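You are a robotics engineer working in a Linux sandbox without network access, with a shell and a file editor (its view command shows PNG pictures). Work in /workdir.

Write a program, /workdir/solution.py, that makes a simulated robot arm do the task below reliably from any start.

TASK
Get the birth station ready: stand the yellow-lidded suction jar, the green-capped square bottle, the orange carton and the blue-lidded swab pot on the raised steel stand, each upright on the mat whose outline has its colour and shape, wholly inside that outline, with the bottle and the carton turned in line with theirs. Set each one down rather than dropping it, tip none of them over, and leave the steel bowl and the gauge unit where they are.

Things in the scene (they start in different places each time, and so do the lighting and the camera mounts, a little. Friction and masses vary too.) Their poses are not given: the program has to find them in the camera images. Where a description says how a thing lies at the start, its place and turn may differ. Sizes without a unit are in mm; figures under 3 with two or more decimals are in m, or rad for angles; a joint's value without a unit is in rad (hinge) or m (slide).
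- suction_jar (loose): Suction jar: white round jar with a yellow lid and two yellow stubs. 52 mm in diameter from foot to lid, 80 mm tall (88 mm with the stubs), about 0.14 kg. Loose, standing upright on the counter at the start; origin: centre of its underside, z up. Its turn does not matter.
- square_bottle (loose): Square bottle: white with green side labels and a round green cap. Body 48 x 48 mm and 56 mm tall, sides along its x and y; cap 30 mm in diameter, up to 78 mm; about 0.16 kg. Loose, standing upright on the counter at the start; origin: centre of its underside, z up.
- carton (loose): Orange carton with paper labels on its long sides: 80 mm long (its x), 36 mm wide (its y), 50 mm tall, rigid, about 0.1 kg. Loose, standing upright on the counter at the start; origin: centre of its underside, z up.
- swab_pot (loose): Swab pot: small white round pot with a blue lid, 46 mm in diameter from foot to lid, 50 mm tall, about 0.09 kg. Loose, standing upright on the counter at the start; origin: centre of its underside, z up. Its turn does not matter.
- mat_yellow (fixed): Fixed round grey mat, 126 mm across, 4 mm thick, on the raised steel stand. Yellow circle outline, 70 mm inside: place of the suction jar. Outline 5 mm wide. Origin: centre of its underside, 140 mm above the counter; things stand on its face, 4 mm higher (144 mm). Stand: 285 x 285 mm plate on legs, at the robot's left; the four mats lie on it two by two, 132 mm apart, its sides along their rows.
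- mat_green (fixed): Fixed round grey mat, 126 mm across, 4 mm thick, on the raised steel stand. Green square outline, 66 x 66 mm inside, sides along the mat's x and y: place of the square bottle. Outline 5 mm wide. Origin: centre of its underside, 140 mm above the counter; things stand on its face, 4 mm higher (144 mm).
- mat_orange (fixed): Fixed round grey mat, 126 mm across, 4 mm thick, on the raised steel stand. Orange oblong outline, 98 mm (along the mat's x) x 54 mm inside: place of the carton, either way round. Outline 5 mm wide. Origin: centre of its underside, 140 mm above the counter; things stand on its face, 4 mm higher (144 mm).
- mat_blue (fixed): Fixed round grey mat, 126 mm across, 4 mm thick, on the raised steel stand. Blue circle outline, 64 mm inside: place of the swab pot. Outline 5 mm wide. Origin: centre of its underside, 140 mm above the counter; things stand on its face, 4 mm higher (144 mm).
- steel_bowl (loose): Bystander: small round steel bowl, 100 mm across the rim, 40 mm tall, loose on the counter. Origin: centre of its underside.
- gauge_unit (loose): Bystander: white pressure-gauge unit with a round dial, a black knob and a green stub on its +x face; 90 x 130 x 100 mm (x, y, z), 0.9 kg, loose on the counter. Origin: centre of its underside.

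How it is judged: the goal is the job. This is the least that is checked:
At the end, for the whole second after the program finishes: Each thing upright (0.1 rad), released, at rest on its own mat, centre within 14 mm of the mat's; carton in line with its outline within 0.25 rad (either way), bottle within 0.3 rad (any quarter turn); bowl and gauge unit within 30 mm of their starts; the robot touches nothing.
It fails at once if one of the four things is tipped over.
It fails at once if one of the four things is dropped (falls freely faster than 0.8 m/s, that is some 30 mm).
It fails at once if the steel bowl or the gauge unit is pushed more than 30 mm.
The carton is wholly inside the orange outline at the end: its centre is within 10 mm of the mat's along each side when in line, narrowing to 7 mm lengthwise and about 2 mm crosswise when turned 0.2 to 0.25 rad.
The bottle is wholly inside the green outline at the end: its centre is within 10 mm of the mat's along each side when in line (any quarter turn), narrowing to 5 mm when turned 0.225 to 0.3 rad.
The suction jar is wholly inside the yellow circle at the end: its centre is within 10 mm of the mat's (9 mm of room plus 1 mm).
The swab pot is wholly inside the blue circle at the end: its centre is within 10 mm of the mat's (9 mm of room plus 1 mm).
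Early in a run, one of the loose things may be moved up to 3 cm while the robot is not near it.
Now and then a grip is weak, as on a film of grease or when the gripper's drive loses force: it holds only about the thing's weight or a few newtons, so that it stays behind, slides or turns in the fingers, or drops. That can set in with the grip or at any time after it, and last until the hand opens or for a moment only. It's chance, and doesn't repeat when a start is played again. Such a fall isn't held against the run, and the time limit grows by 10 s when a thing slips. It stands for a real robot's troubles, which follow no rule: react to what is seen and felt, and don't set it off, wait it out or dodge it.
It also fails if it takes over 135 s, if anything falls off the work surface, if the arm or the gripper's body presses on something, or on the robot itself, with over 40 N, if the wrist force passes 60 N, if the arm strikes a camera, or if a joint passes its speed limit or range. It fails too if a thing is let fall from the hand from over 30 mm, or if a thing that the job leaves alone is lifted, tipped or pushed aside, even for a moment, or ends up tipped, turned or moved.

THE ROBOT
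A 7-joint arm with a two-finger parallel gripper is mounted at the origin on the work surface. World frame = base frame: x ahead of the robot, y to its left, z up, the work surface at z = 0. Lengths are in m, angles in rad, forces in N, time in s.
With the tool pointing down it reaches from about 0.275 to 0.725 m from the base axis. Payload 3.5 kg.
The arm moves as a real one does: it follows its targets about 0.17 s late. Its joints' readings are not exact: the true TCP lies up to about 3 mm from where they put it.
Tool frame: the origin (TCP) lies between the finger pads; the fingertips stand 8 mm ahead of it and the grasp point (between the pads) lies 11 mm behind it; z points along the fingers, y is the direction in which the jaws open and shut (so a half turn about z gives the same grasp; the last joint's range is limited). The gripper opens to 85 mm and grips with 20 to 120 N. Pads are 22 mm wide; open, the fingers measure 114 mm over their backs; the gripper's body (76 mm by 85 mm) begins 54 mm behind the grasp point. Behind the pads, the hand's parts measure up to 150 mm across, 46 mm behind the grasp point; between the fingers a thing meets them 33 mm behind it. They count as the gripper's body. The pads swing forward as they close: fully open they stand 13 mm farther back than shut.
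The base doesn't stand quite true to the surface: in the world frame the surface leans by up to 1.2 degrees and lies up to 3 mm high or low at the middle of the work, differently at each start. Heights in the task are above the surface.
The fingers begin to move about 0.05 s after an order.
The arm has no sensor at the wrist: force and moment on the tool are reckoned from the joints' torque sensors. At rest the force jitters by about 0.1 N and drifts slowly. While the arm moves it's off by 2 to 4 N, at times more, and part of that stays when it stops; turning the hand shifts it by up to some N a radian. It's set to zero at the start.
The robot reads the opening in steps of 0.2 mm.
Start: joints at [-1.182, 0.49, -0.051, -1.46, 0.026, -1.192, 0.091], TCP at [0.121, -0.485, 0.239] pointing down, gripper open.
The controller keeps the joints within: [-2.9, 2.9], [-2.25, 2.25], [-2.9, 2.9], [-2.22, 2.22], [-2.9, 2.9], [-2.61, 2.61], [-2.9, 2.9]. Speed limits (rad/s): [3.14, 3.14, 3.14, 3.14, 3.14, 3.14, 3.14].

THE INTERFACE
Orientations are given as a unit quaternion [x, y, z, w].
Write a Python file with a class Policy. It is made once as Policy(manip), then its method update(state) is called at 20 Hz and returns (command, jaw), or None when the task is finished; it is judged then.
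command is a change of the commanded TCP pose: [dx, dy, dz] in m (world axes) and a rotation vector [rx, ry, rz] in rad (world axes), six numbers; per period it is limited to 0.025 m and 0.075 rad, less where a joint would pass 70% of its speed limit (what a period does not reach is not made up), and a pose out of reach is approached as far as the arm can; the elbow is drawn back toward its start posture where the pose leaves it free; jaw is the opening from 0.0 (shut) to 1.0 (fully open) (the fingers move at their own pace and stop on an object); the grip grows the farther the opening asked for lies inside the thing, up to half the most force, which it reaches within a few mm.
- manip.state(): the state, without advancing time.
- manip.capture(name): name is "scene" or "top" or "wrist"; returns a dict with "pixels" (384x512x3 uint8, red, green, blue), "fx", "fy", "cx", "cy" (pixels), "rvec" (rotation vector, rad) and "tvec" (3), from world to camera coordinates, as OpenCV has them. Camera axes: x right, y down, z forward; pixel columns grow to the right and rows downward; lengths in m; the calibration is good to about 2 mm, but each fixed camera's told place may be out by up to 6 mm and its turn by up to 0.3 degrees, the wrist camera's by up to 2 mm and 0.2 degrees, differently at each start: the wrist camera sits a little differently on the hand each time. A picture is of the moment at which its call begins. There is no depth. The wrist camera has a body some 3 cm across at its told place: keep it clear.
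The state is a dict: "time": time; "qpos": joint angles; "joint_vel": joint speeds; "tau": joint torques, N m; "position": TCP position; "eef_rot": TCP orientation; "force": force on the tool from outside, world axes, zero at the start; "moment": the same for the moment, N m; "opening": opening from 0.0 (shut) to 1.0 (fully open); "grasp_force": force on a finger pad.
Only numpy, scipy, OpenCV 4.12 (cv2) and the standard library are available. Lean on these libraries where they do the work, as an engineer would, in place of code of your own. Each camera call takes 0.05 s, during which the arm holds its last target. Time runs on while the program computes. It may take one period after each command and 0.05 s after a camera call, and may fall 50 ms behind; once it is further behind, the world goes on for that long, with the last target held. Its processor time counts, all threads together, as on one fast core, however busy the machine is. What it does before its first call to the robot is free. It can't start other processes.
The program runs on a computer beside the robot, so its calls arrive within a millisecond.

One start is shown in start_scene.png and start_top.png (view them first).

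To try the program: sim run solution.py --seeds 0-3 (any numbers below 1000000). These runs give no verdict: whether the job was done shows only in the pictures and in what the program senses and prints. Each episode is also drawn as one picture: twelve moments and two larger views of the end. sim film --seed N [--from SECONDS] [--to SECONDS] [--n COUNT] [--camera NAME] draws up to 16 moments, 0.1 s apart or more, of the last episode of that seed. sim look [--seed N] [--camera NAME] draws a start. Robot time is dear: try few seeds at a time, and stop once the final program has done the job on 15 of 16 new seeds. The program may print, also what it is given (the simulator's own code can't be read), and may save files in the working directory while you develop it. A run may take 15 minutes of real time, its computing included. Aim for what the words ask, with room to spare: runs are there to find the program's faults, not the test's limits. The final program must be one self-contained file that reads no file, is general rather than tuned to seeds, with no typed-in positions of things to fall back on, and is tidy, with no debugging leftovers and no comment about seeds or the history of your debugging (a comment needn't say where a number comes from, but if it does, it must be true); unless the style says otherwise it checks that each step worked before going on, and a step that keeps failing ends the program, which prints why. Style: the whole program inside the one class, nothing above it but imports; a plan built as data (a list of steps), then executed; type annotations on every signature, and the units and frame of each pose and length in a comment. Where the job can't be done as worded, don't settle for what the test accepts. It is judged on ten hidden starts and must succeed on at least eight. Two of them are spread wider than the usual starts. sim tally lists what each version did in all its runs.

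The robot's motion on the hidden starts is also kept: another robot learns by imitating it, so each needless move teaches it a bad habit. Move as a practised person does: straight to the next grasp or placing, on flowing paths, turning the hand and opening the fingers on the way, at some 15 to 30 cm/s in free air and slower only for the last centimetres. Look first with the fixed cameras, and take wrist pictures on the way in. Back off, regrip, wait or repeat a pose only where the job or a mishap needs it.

View /workdir/start_scene.png

View /workdir/start_top.png

```bash
cd /workdir; ls -la; sim --help; nproc; python3 -V; python3 -c "import cv2,scipy,numpy;print(cv2.__version__,scipy.__version__,numpy.__version__)"
```

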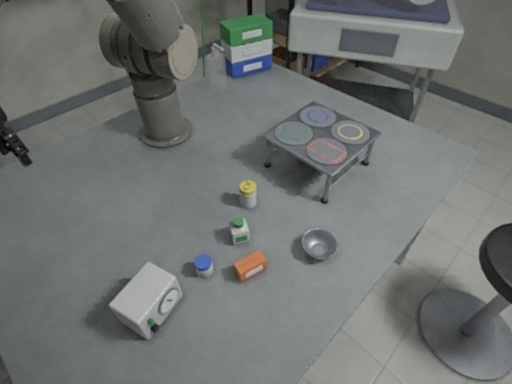

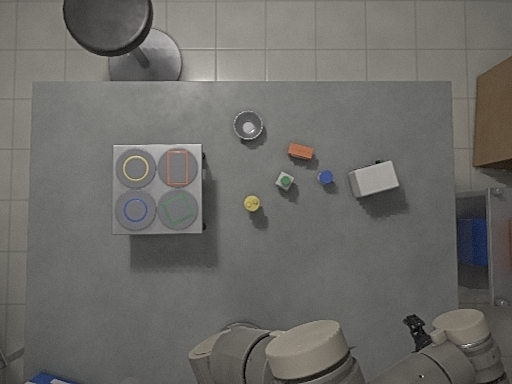

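```text
total 504
drwxr-xr-x  3 agent agent   4096 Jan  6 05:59 .
drwxr-xr-x 23 root  root    4096 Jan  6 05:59 ..
drwxr-xr-x  2 agent agent   4096 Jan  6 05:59 pics
-rw-r--r--  1 agent agent 239146 Jan  1  1970 start_scene.png
-rw-r--r--  1 agent agent 258373 Jan  1  1970 start_top.png
usage: sim [-h] {run,look,film,tally} ...

positional arguments:
  {run,look,film,tally}

options:
  -h, --help            show this help message and exit
4
Python 3.13.15
4.12.0 1.16.1 2.3.5
```

```bash
cd /workdir; sim run --help; sim look --help; sim film --help; sim tally --help; ls pics
```

```text
usage: sim run [-h] [--seeds SEEDS] [--film] program

positional arguments:
  program

options:
  -h, --help     show this help message and exit
  --seeds SEEDS
  --film
usage: sim look [-h] [--seed SEED] [--camera CAMERA]

options:
  -h, --help       show this help message and exit
  --seed SEED
  --camera CAMERA
usage: sim film [-h] [--seed SEED] [--from START] [--to STOP] [--n N]
                [--camera CAMERA]

options:
  -h, --help       show this help message and exit
  --seed SEED
  --from START
  --to STOP
  --n N
  --camera CAMERA
usage: sim tally [-h] [program]

positional arguments:
  program

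options:
  -h, --help  show this help message and exit
```

```bash
cd /workdir; mkdir -p data; cat > probe.py <<'E'
import numpy as np, pickle, time, os
class Policy:
    def __init__(s, manip):
        s.m=manip
        d={c:manip.capture(c) for c in ("scene","top","wrist")}
        d['state']=manip.state()
        n=len([f for f in os.listdir('/workdir/data') if f.startswith('start')])
        pickle.dump(d,open(f'/workdir/data/start_{time.time_ns()}.pkl','wb'))
        for c in ("scene","top","wrist"): print(c,{k:v for k,v in d[c].items() if k!='pixels'})
        print(d['state'])
    def update(s,st): return None
E
time sim run probe.py --seeds 0-1; ls data pics
```

```text
seed 0: ran (1.45 s)
  peaks (forces smoothed over 0.04 s; joint_speed as a share of its limit): {'wrist_N': 0.16, 'joint_speed': 0.0}
  printed:
    scene {'fx': 326.9299552108889, 'fy': 326.9299552108889, 'cx': 259.0378504599951, 'cy': 188.94968133540118, 'rvec': array([ 2.25724744,  0.91525588, -0.34057372]), 'tvec': array([-0.3832983 , -0.23512675,  1.30703409])}
    top {'fx': 397.3190881972661, 'fy': 397.3190881972661, 'cx': 252.95563732688015, 'cy': 191.73086137785654, 'rvec': array([ 2.16060092, -2.17749935,  0.09193059]), 'tvec': array([-0.03623943,  0.57801439,  1.32104278])}
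    wrist {'fx': 284.8495440583027, 'fy': 284.8495440583027, 'cx': 253.5373103025952, 'cy': 193.4277886968323, 'rvec': array([-0.37698405,  3.04641777,  0.46970208]), 'tvec': array([0.00374264, 0.43542715, 0.52619953])}
    {'time': 0.15, 'qpos': array([-1.18151979,  0.49763321, -0.04896384, -1.46026051,  0.02671415,
           -1.1923062 ,  0.09110123]), 'joint_vel': array([-0.00099066,  0.00038838,  0.00143779, -0.00183876,  0.00110486,
           -0.00142666,  0.00128711]), 'tau': array([-4.22068762e-01, -6.38180119e+01, -7.34665704e+00,  2.75669622e+01,
           -1.94556434e+00, -2.91858079e-04,  1.34733748e-02]), 'position': array([ 0.12160888, -0.48415639,  0.23518517]), 'eef_rot': array([ 0.78823121, -0.61536583, -0.00298835, -0.00274209]), 'force': array([-0.0679656 , -0.15515649,  0.16894779]), 'moment': array([-0.03285353, -0.00775973, -0.00386843]), 'grasp_force': 0.0, 'opening': 0.9997306791569087}
seed 1: ran (1.45 s)
  peaks (forces smoothed over 0.04 s; joint_speed as a share of its limit): {'wrist_N': 0.07, 'joint_speed': 0.0}
  printed:
    scene {'fx': 326.9299552108889, 'fy': 326.9299552108889, 'cx': 259.0378504599951, 'cy': 188.94968133540118, 'rvec': array([ 2.23092464,  0.86615994, -0.36324107]), 'tvec': array([-0.39999276, -0.20966581,  1.2965567 ])}
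    top {'fx': 397.3190881972661, 'fy': 397.3190881972661, 'cx': 252.95563732688015, 'cy': 191.73086137785654, 'rvec': array([ 2.15484076, -2.19885036,  0.09283541]), 'tvec': array([-0.01347392,  0.57469146,  1.34485826])}
    wrist {'fx': 284.8495440583027, 'fy': 284.8495440583027, 'cx': 253.5373103025952, 'cy': 193.4277886968323, 'rvec': array([-0.37639987,  3.04733746,  0.46805851]), 'tvec': array([0.00364886, 0.43318424, 0.52678817])}
    {'time': 0.15, 'qpos': array([-1.18177116,  0.48991741, -0.04911236, -1.46662372,  0.02667759,
           -1.19229641,  0.09110249]), 'joint_vel': array([-0.00027336, -0.00027185,  0.00143921,  0.00230286, -0.00105454,
            0.00225583,  0.00037654]), 'tau': array([ 8.94367370e-01, -7.48304727e+01, -6.70388213e+00,  2.30377592e+01,
           -1.89772719e+00, -1.72196445e-03, -1.97488333e-02]), 'position': array([ 0.12064242, -0.48211934,  0.23707448]), 'eef_rot': array([ 0.78807443, -0.61557049, -0.00235142, -0.00247744]), 'force': array([-0.18025984, -0.05186381, -0.02353063]), 'moment': array([-0.00246234,  0.00995792, -0.01835199]), 'grasp_force': 0.0, 'opening': 0.9997306791569087}
2 run
data:
start_1799215218008466014.pkl
start_1799215218199041829.pkl

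pics:

real	0m5.378s
user	0m0.036s
sys	0m0.004s
```

```bash
cd /workdir; sim run probe.py --seeds 2-11 | grep -E "^seed"; cat > mos.py <<'E'
import pickle,glob,cv2,numpy as np
fs=sorted(glob.glob('data/start_*.pkl'))
D=[pickle.load(open(f,'rb')) for f in fs]
for c in ('top','scene'):
    im=np.vstack([np.hstack([D[i*3+j][c]['pixels'] for j in range(3)]) for i in range(4)])
    cv2.imwrite(f'm_{c}.png',im[...,::-1])
cv2.imwrite('m_wrist.png',cv2.resize(D[0]['wrist']['pixels'][...,::-1],None,fx=2,fy=2))
for d in D:
  for c in ('top','scene'):
    R=cv2.Rodrigues(d[c]['rvec'])[0]; print(c,(-R.T@d[c]['tvec']).round(3),end=' ')
  from scipy.spatial.transform import Rotation as Ro
  R=cv2.Rodrigues(d['wrist']['rvec'])[0]; T=Ro.from_quat(d['state']['eef_rot']).as_matrix()
  print((T.T@(-R.T@d['wrist']['tvec']-d['state']['position'])).round(4), Ro.from_matrix(T.T@R.T).as_euler('zyx',degrees=True).round(2))
print((T.T@R.T).round(3))
E
python3 mos.py
```

View /workdir/m_top.png

View /workdir/m_scene.png

View /workdir/m_wrist.png

```text
seed 2: ran (1.45 s)
seed 3: ran (1.45 s)
seed 4: ran (1.45 s)
seed 5: ran (1.45 s)
seed 6: ran (1.45 s)
seed 7: ran (1.45 s)
seed 8: ran (1.45 s)
seed 9: ran (1.45 s)
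seed 10: ran (1.45 s)
seed 11: ran (1.45 s)
top [ 0.451 -0.052  1.369] scene [ 1.    -0.495  0.816] [ 0.0733 -0.0034 -0.1361] [ 8.994e+01 -1.706e+01  1.000e-02]
top [ 0.456 -0.025  1.389] scene [ 1.015 -0.507  0.773] [ 0.0733 -0.0035 -0.136 ] [ 8.994e+01 -1.707e+01  1.000e-02]
top [ 0.451 -0.035  1.395] scene [ 1.025 -0.468  0.804] [ 0.0733 -0.0034 -0.1361] [ 8.994e+01 -1.706e+01  1.000e-02]
top [ 0.444 -0.038  1.378] scene [ 1.006 -0.512  0.795] [ 0.0733 -0.0035 -0.136 ] [ 8.994e+01 -1.707e+01  1.000e-02]
top [ 0.43  -0.034  1.389] scene [ 1.002 -0.5    0.809] [ 0.0733 -0.0035 -0.136 ] [ 8.994e+01 -1.707e+01  1.000e-02]
top [ 0.44  -0.029  1.392] scene [ 1.016 -0.491  0.799] [ 0.0733 -0.0035 -0.136 ] [ 8.994e+01 -1.707e+01  1.000e-02]
top [ 0.49  -0.046  1.384] scene [ 1.013 -0.495  0.805] [ 0.0733 -0.0034 -0.136 ] [ 8.994e+01 -1.707e+01  1.000e-02]
top [ 0.417 -0.058  1.371] scene [ 0.986 -0.516  0.777] [ 0.0733 -0.0035 -0.136 ] [ 8.994e+01 -1.707e+01  1.000e-02]
top [ 0.475 -0.016  1.384] scene [ 1.038 -0.486  0.776] [ 0.0733 -0.0035 -0.136 ] [ 8.994e+01 -1.707e+01  1.000e-02]
top [ 0.463 -0.017  1.393] scene [ 1.018 -0.474  0.788] [ 0.0733 -0.0034 -0.1361] [ 8.994e+01 -1.706e+01  1.000e-02]
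top [ 0.43  -0.026  1.394] scene [ 0.988 -0.465  0.807] [ 0.0734 -0.0034 -0.1361] [ 8.994e+01 -1.705e+01  1.000e-02]
top [ 0.489 -0.047  1.4  ] scene [ 1.014 -0.487  0.795] [ 0.0734 -0.0034 -0.1361] [ 8.995e+01 -1.706e+01  1.000e-02]
[[ 0.001 -0.956 -0.293]
 [ 1.     0.001 -0.   ]
 [ 0.001 -0.293  0.956]]
```

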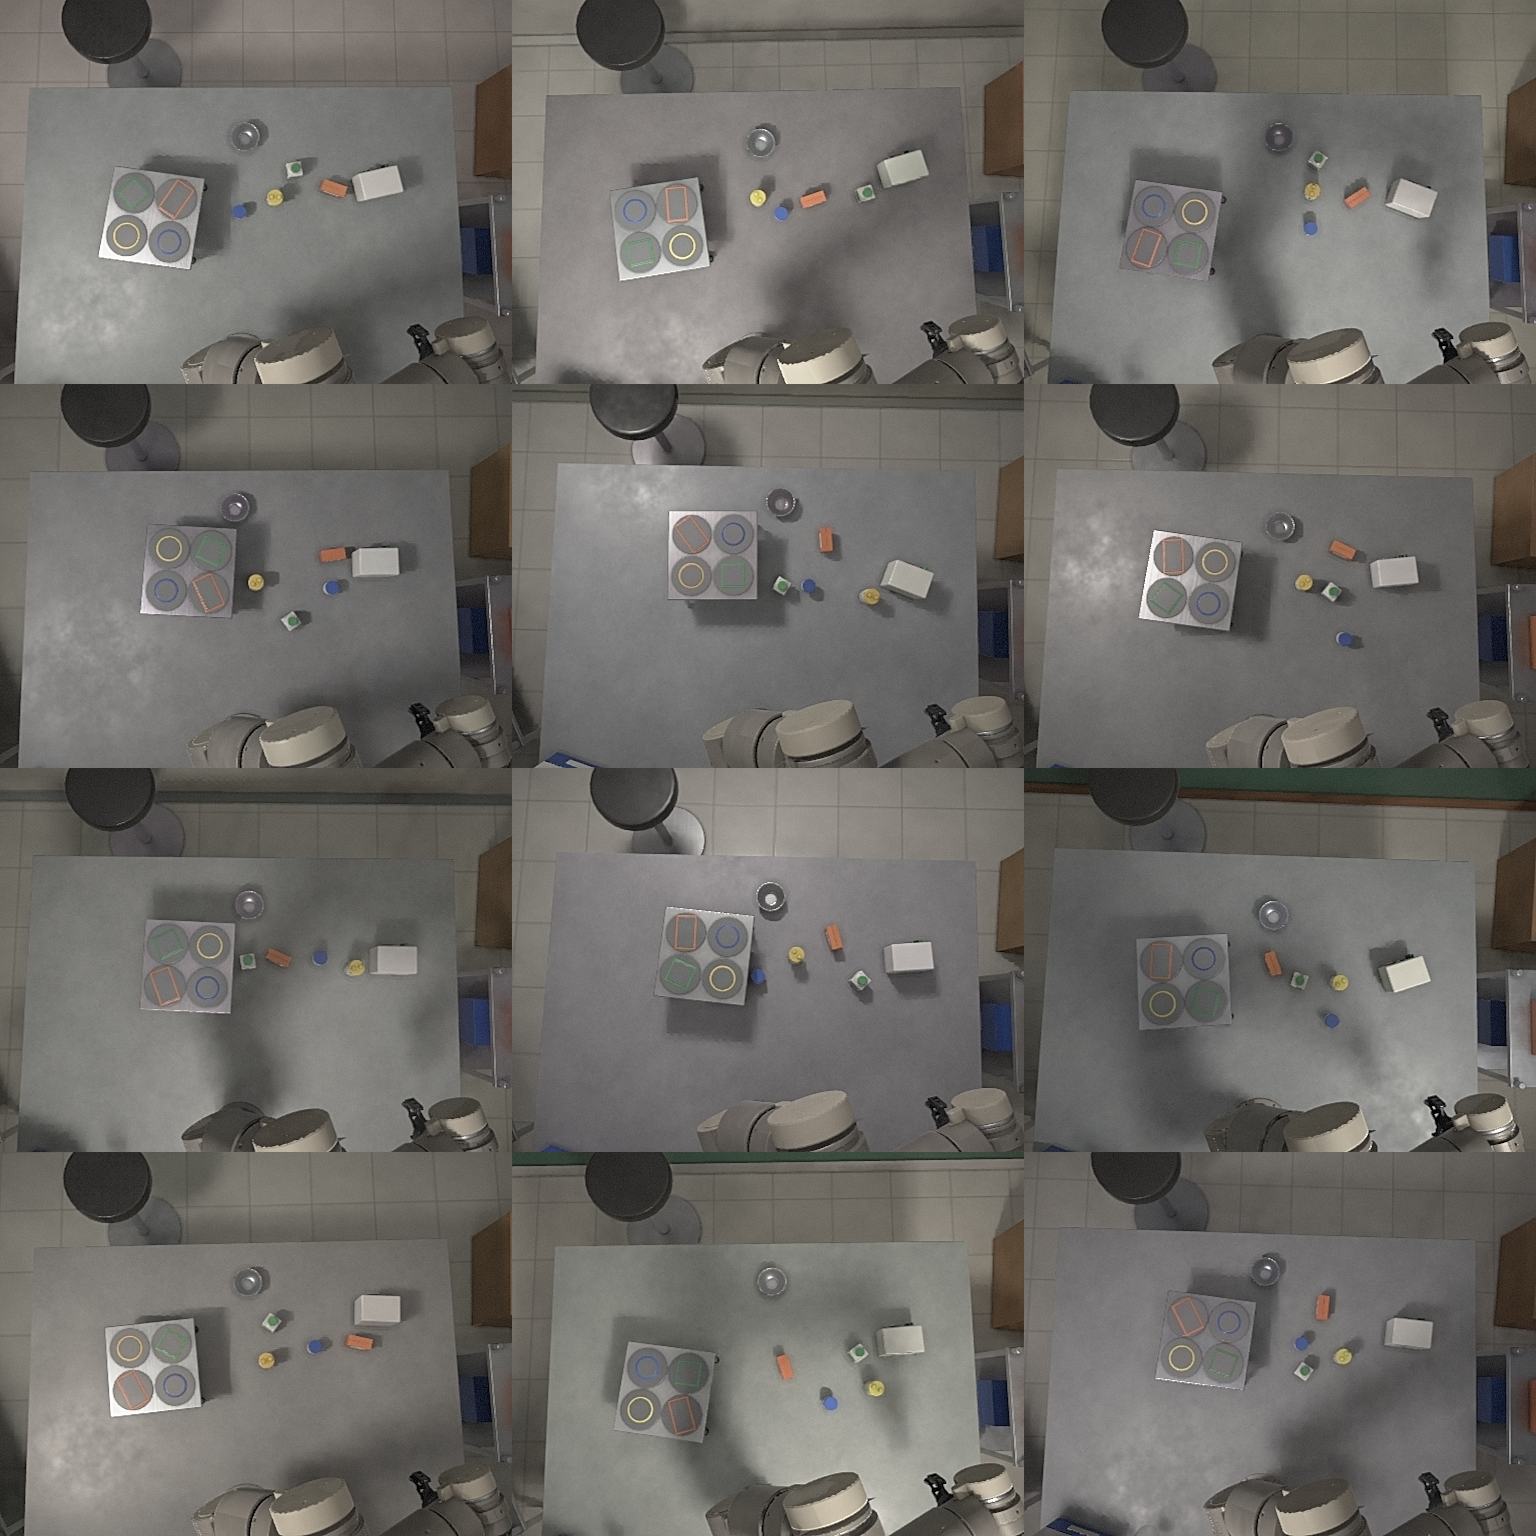

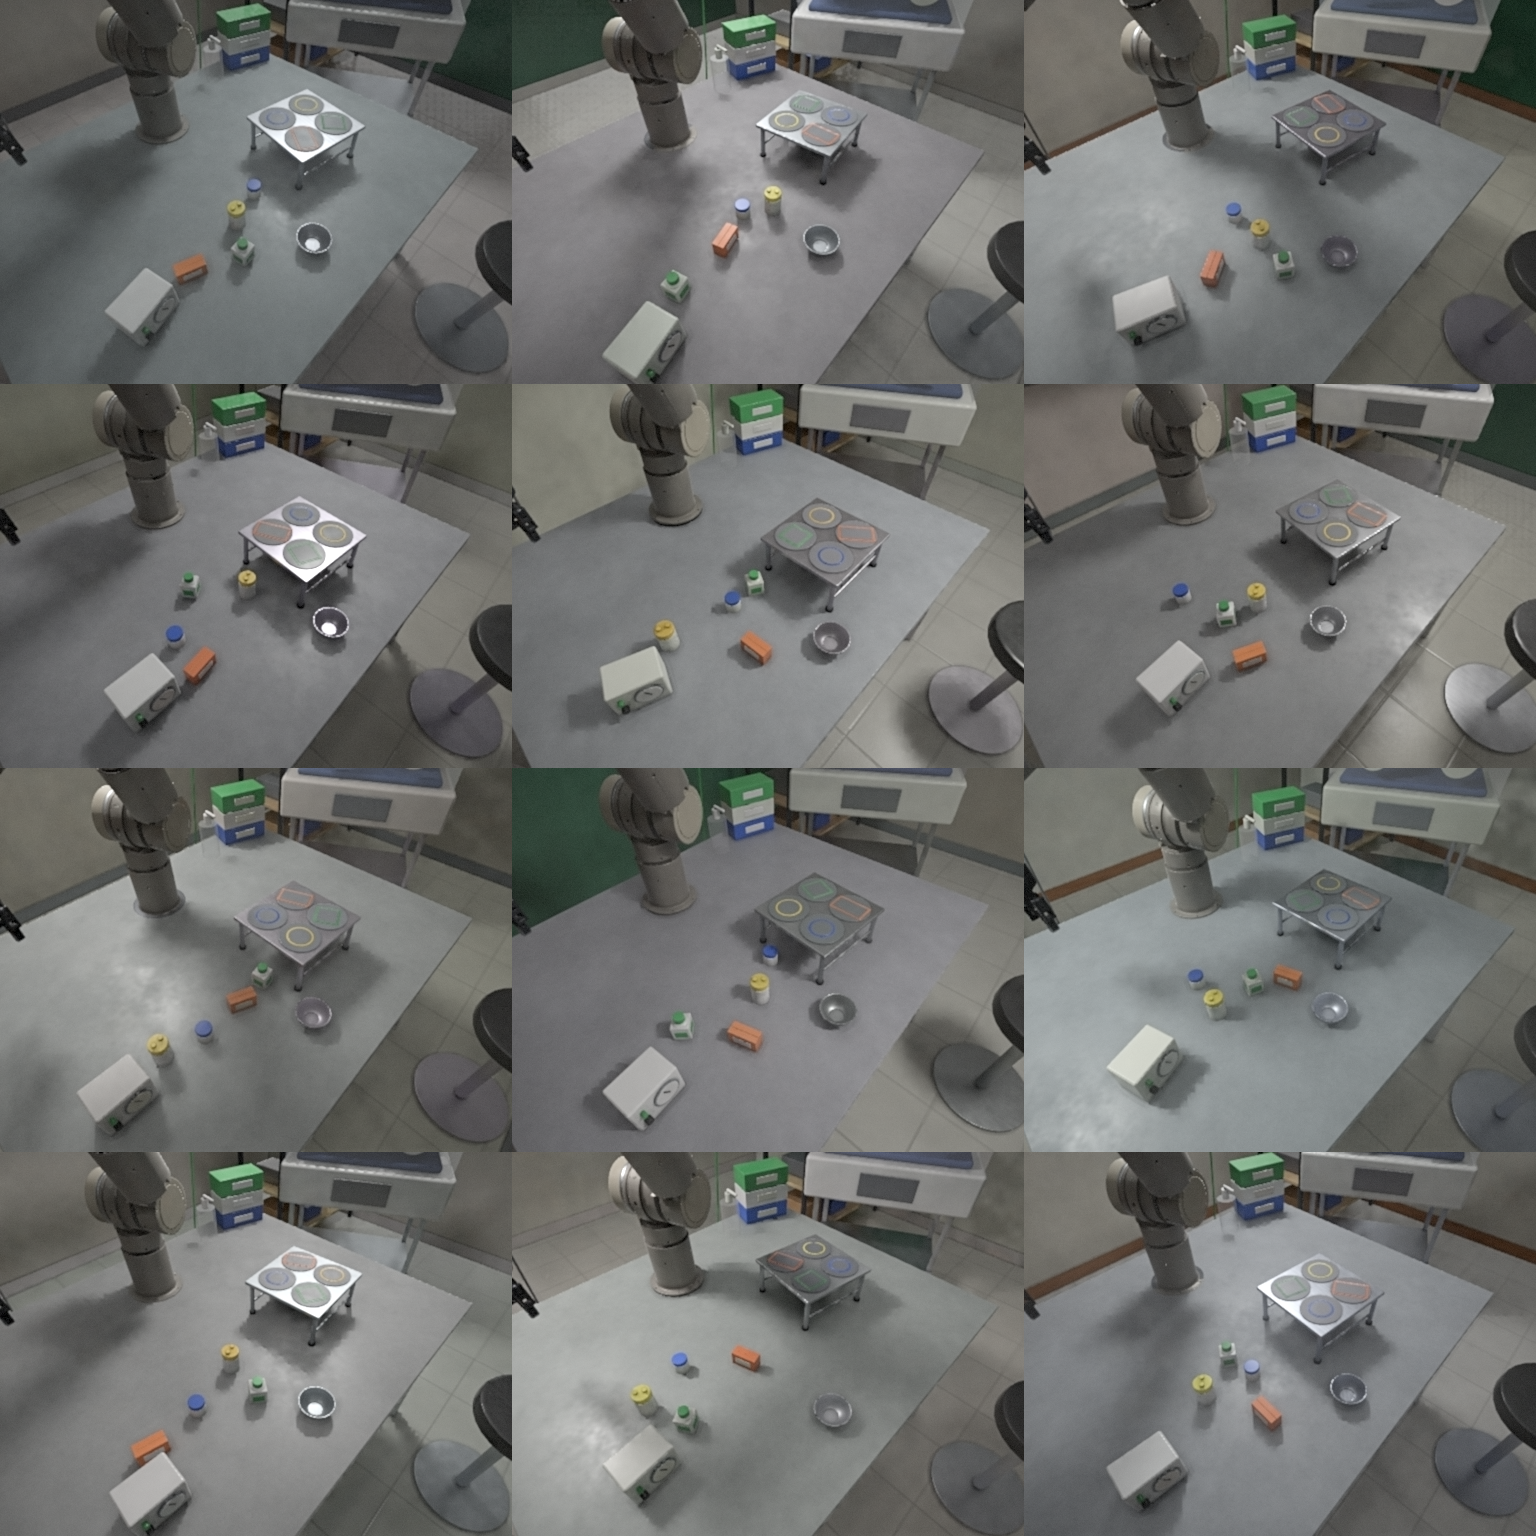

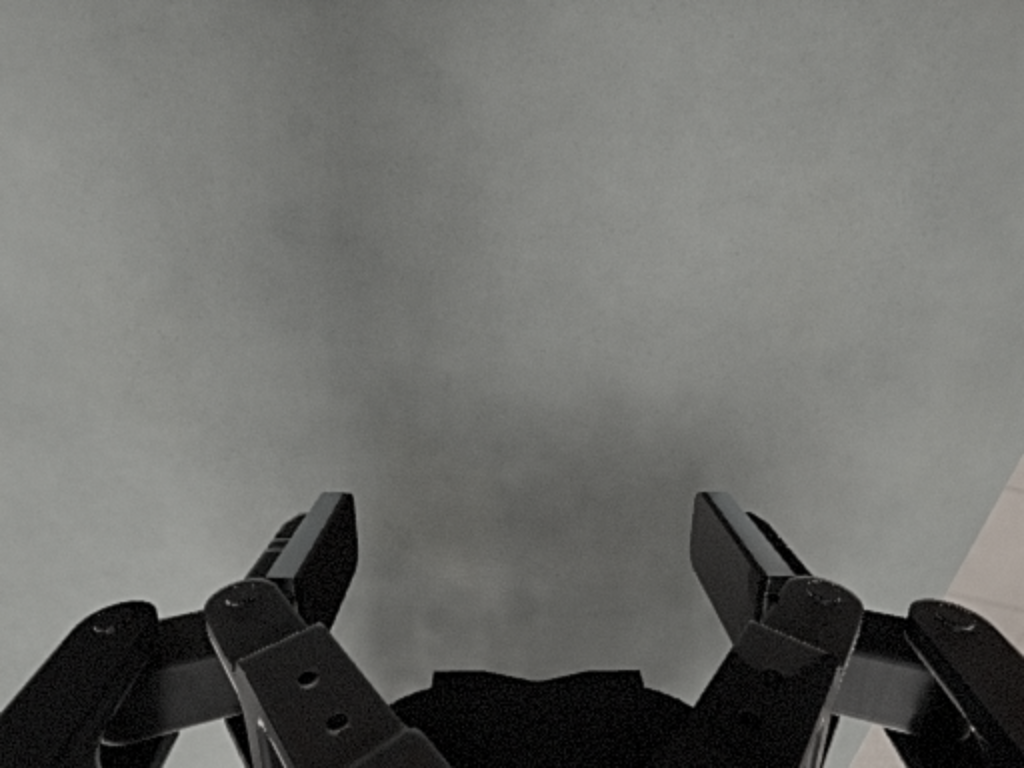

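```bash
cd /workdir; cat > rect.py <<'E'
import pickle,glob,cv2,numpy as np
fs=sorted(glob.glob('data/start_*.pkl'))
D=[pickle.load(open(f,'rb')) for f in fs]
ims=[cv2.resize(D[i]['top']['pixels'][100:300,90:440,::-1],None,fx=2.8,fy=2.8,interpolation=cv2.INTER_CUBIC) for i in (0,2,3,6,7,9)]
cv2.imwrite('z.png',np.vstack([np.hstack(ims[i:i+2]) for i in (0,2,4)]))
E
python3 rect.py
```

View /workdir/z.png

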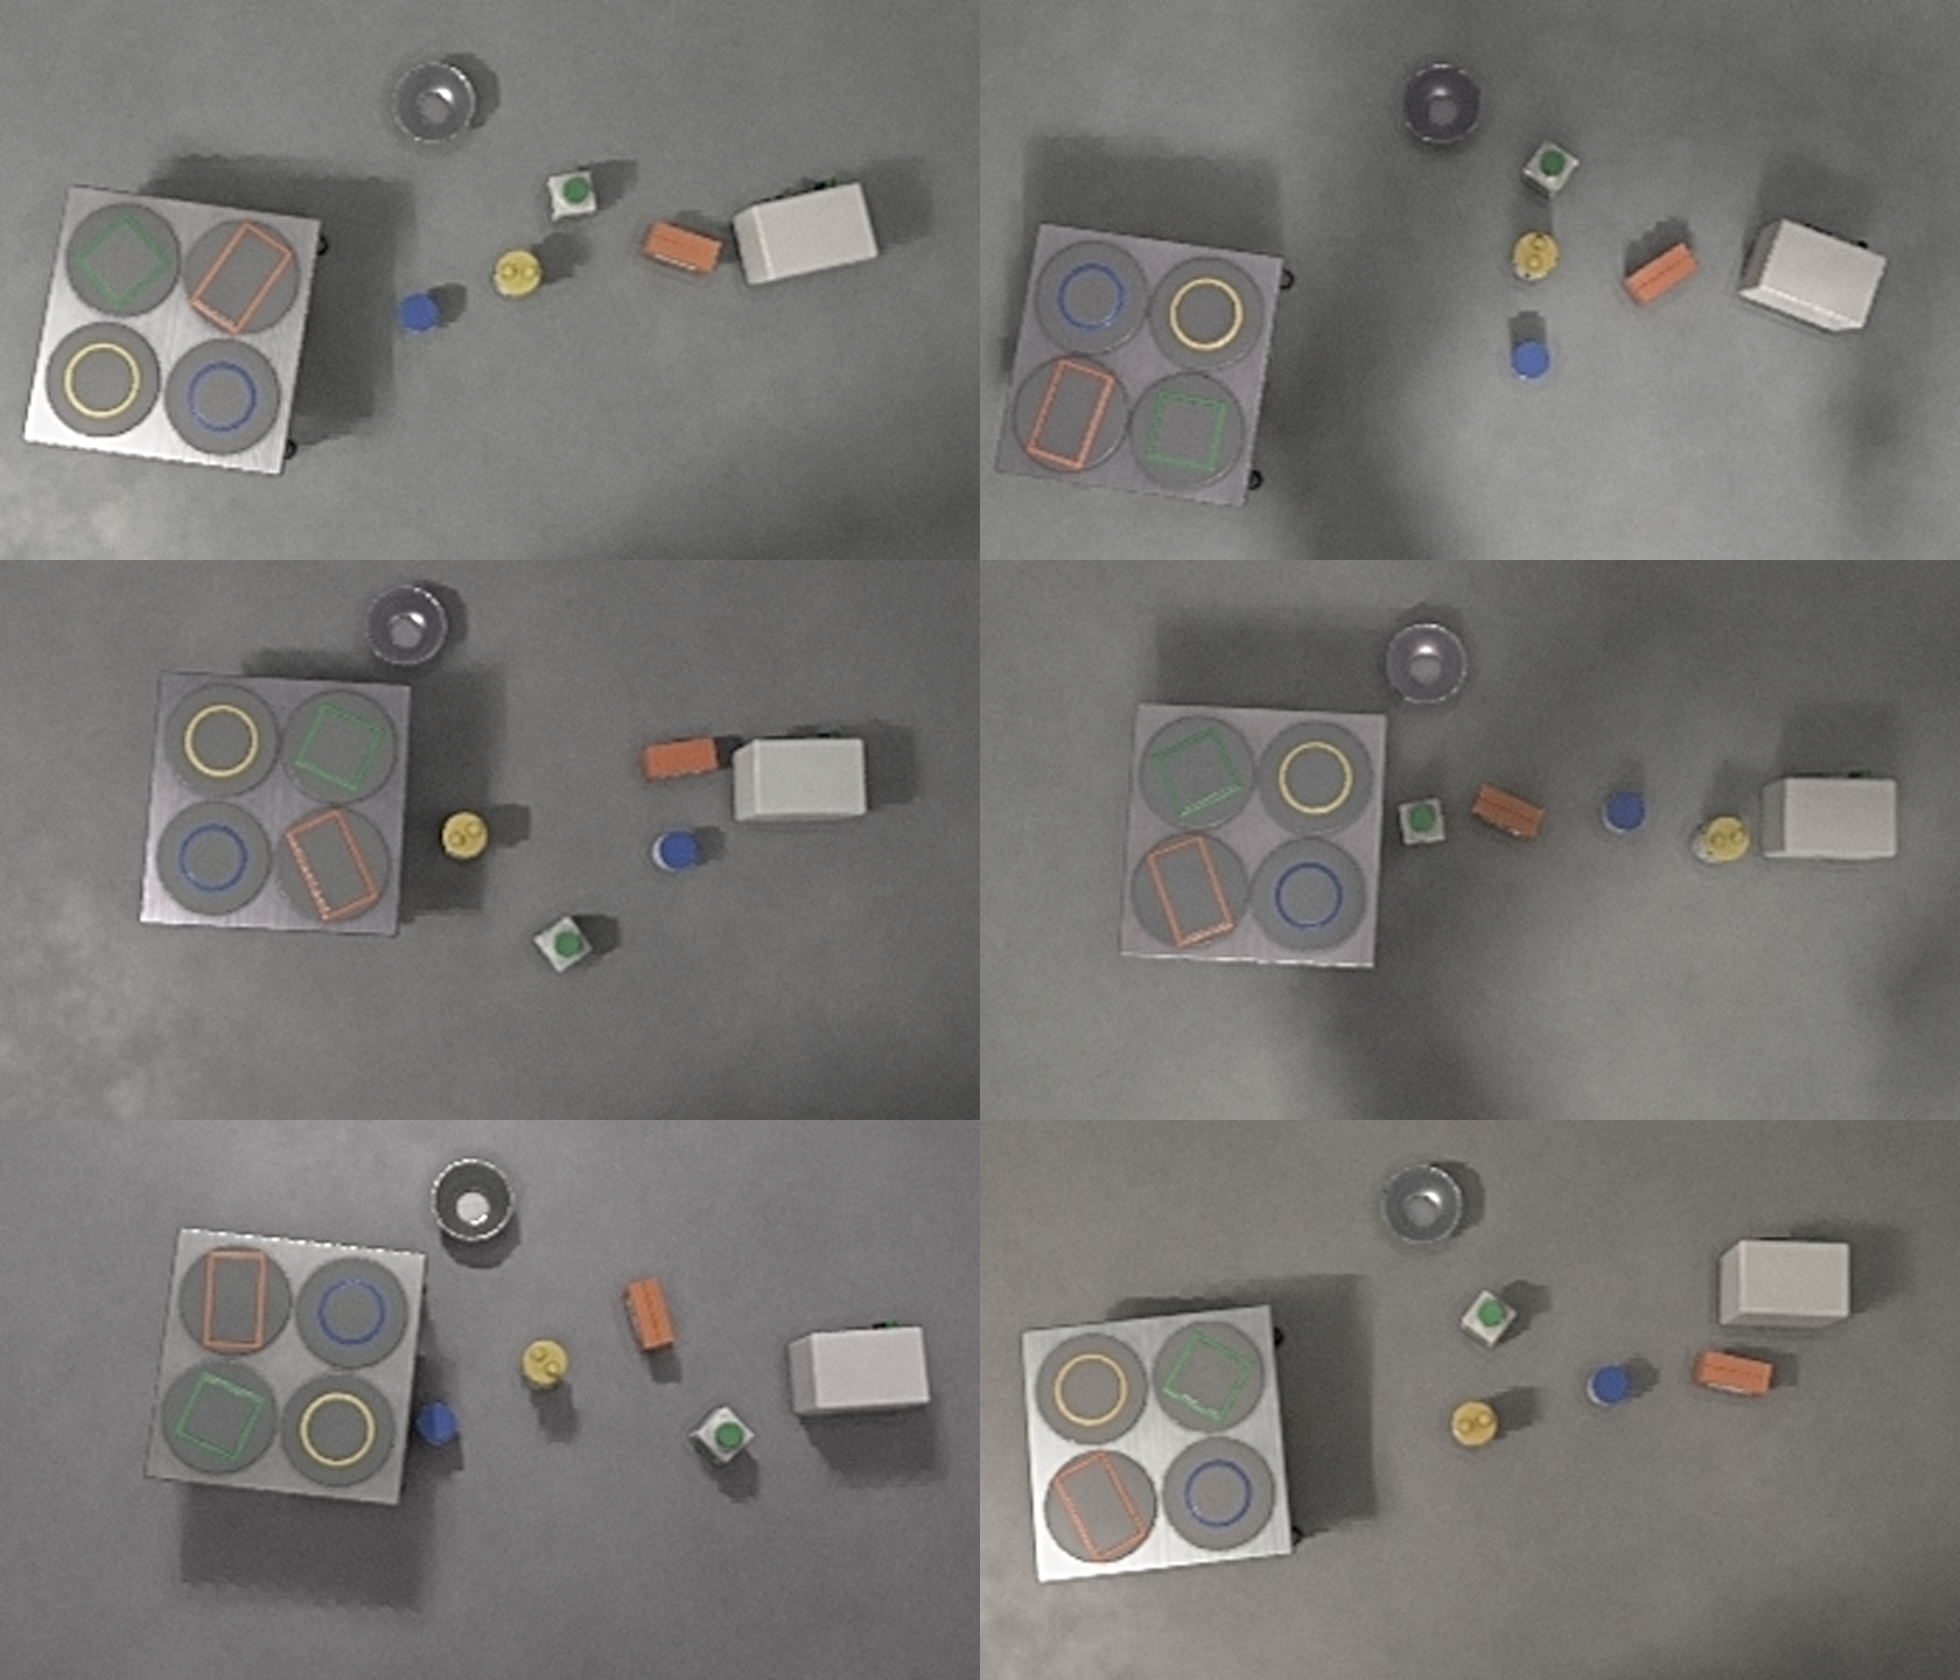

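```bash
cd /workdir; time sim look --seed 7 --camera top; ls -la pics; python3 -c "
import cv2,glob
for f in glob.glob('pics/*'): print(f,cv2.imread(f).shape)"
```

```text
picture: /workdir/pics/look_1.png
total 260
drwxr-xr-x 2 agent agent   4096 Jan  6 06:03 .
drwxr-xr-x 4 agent agent   4096 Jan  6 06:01 ..
-rw-r--r-- 1 agent agent 257230 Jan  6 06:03 look_1.png
pics/look_1.png (384, 512, 3)

real	0m5.110s
user	0m0.055s
sys	0m0.039s
```

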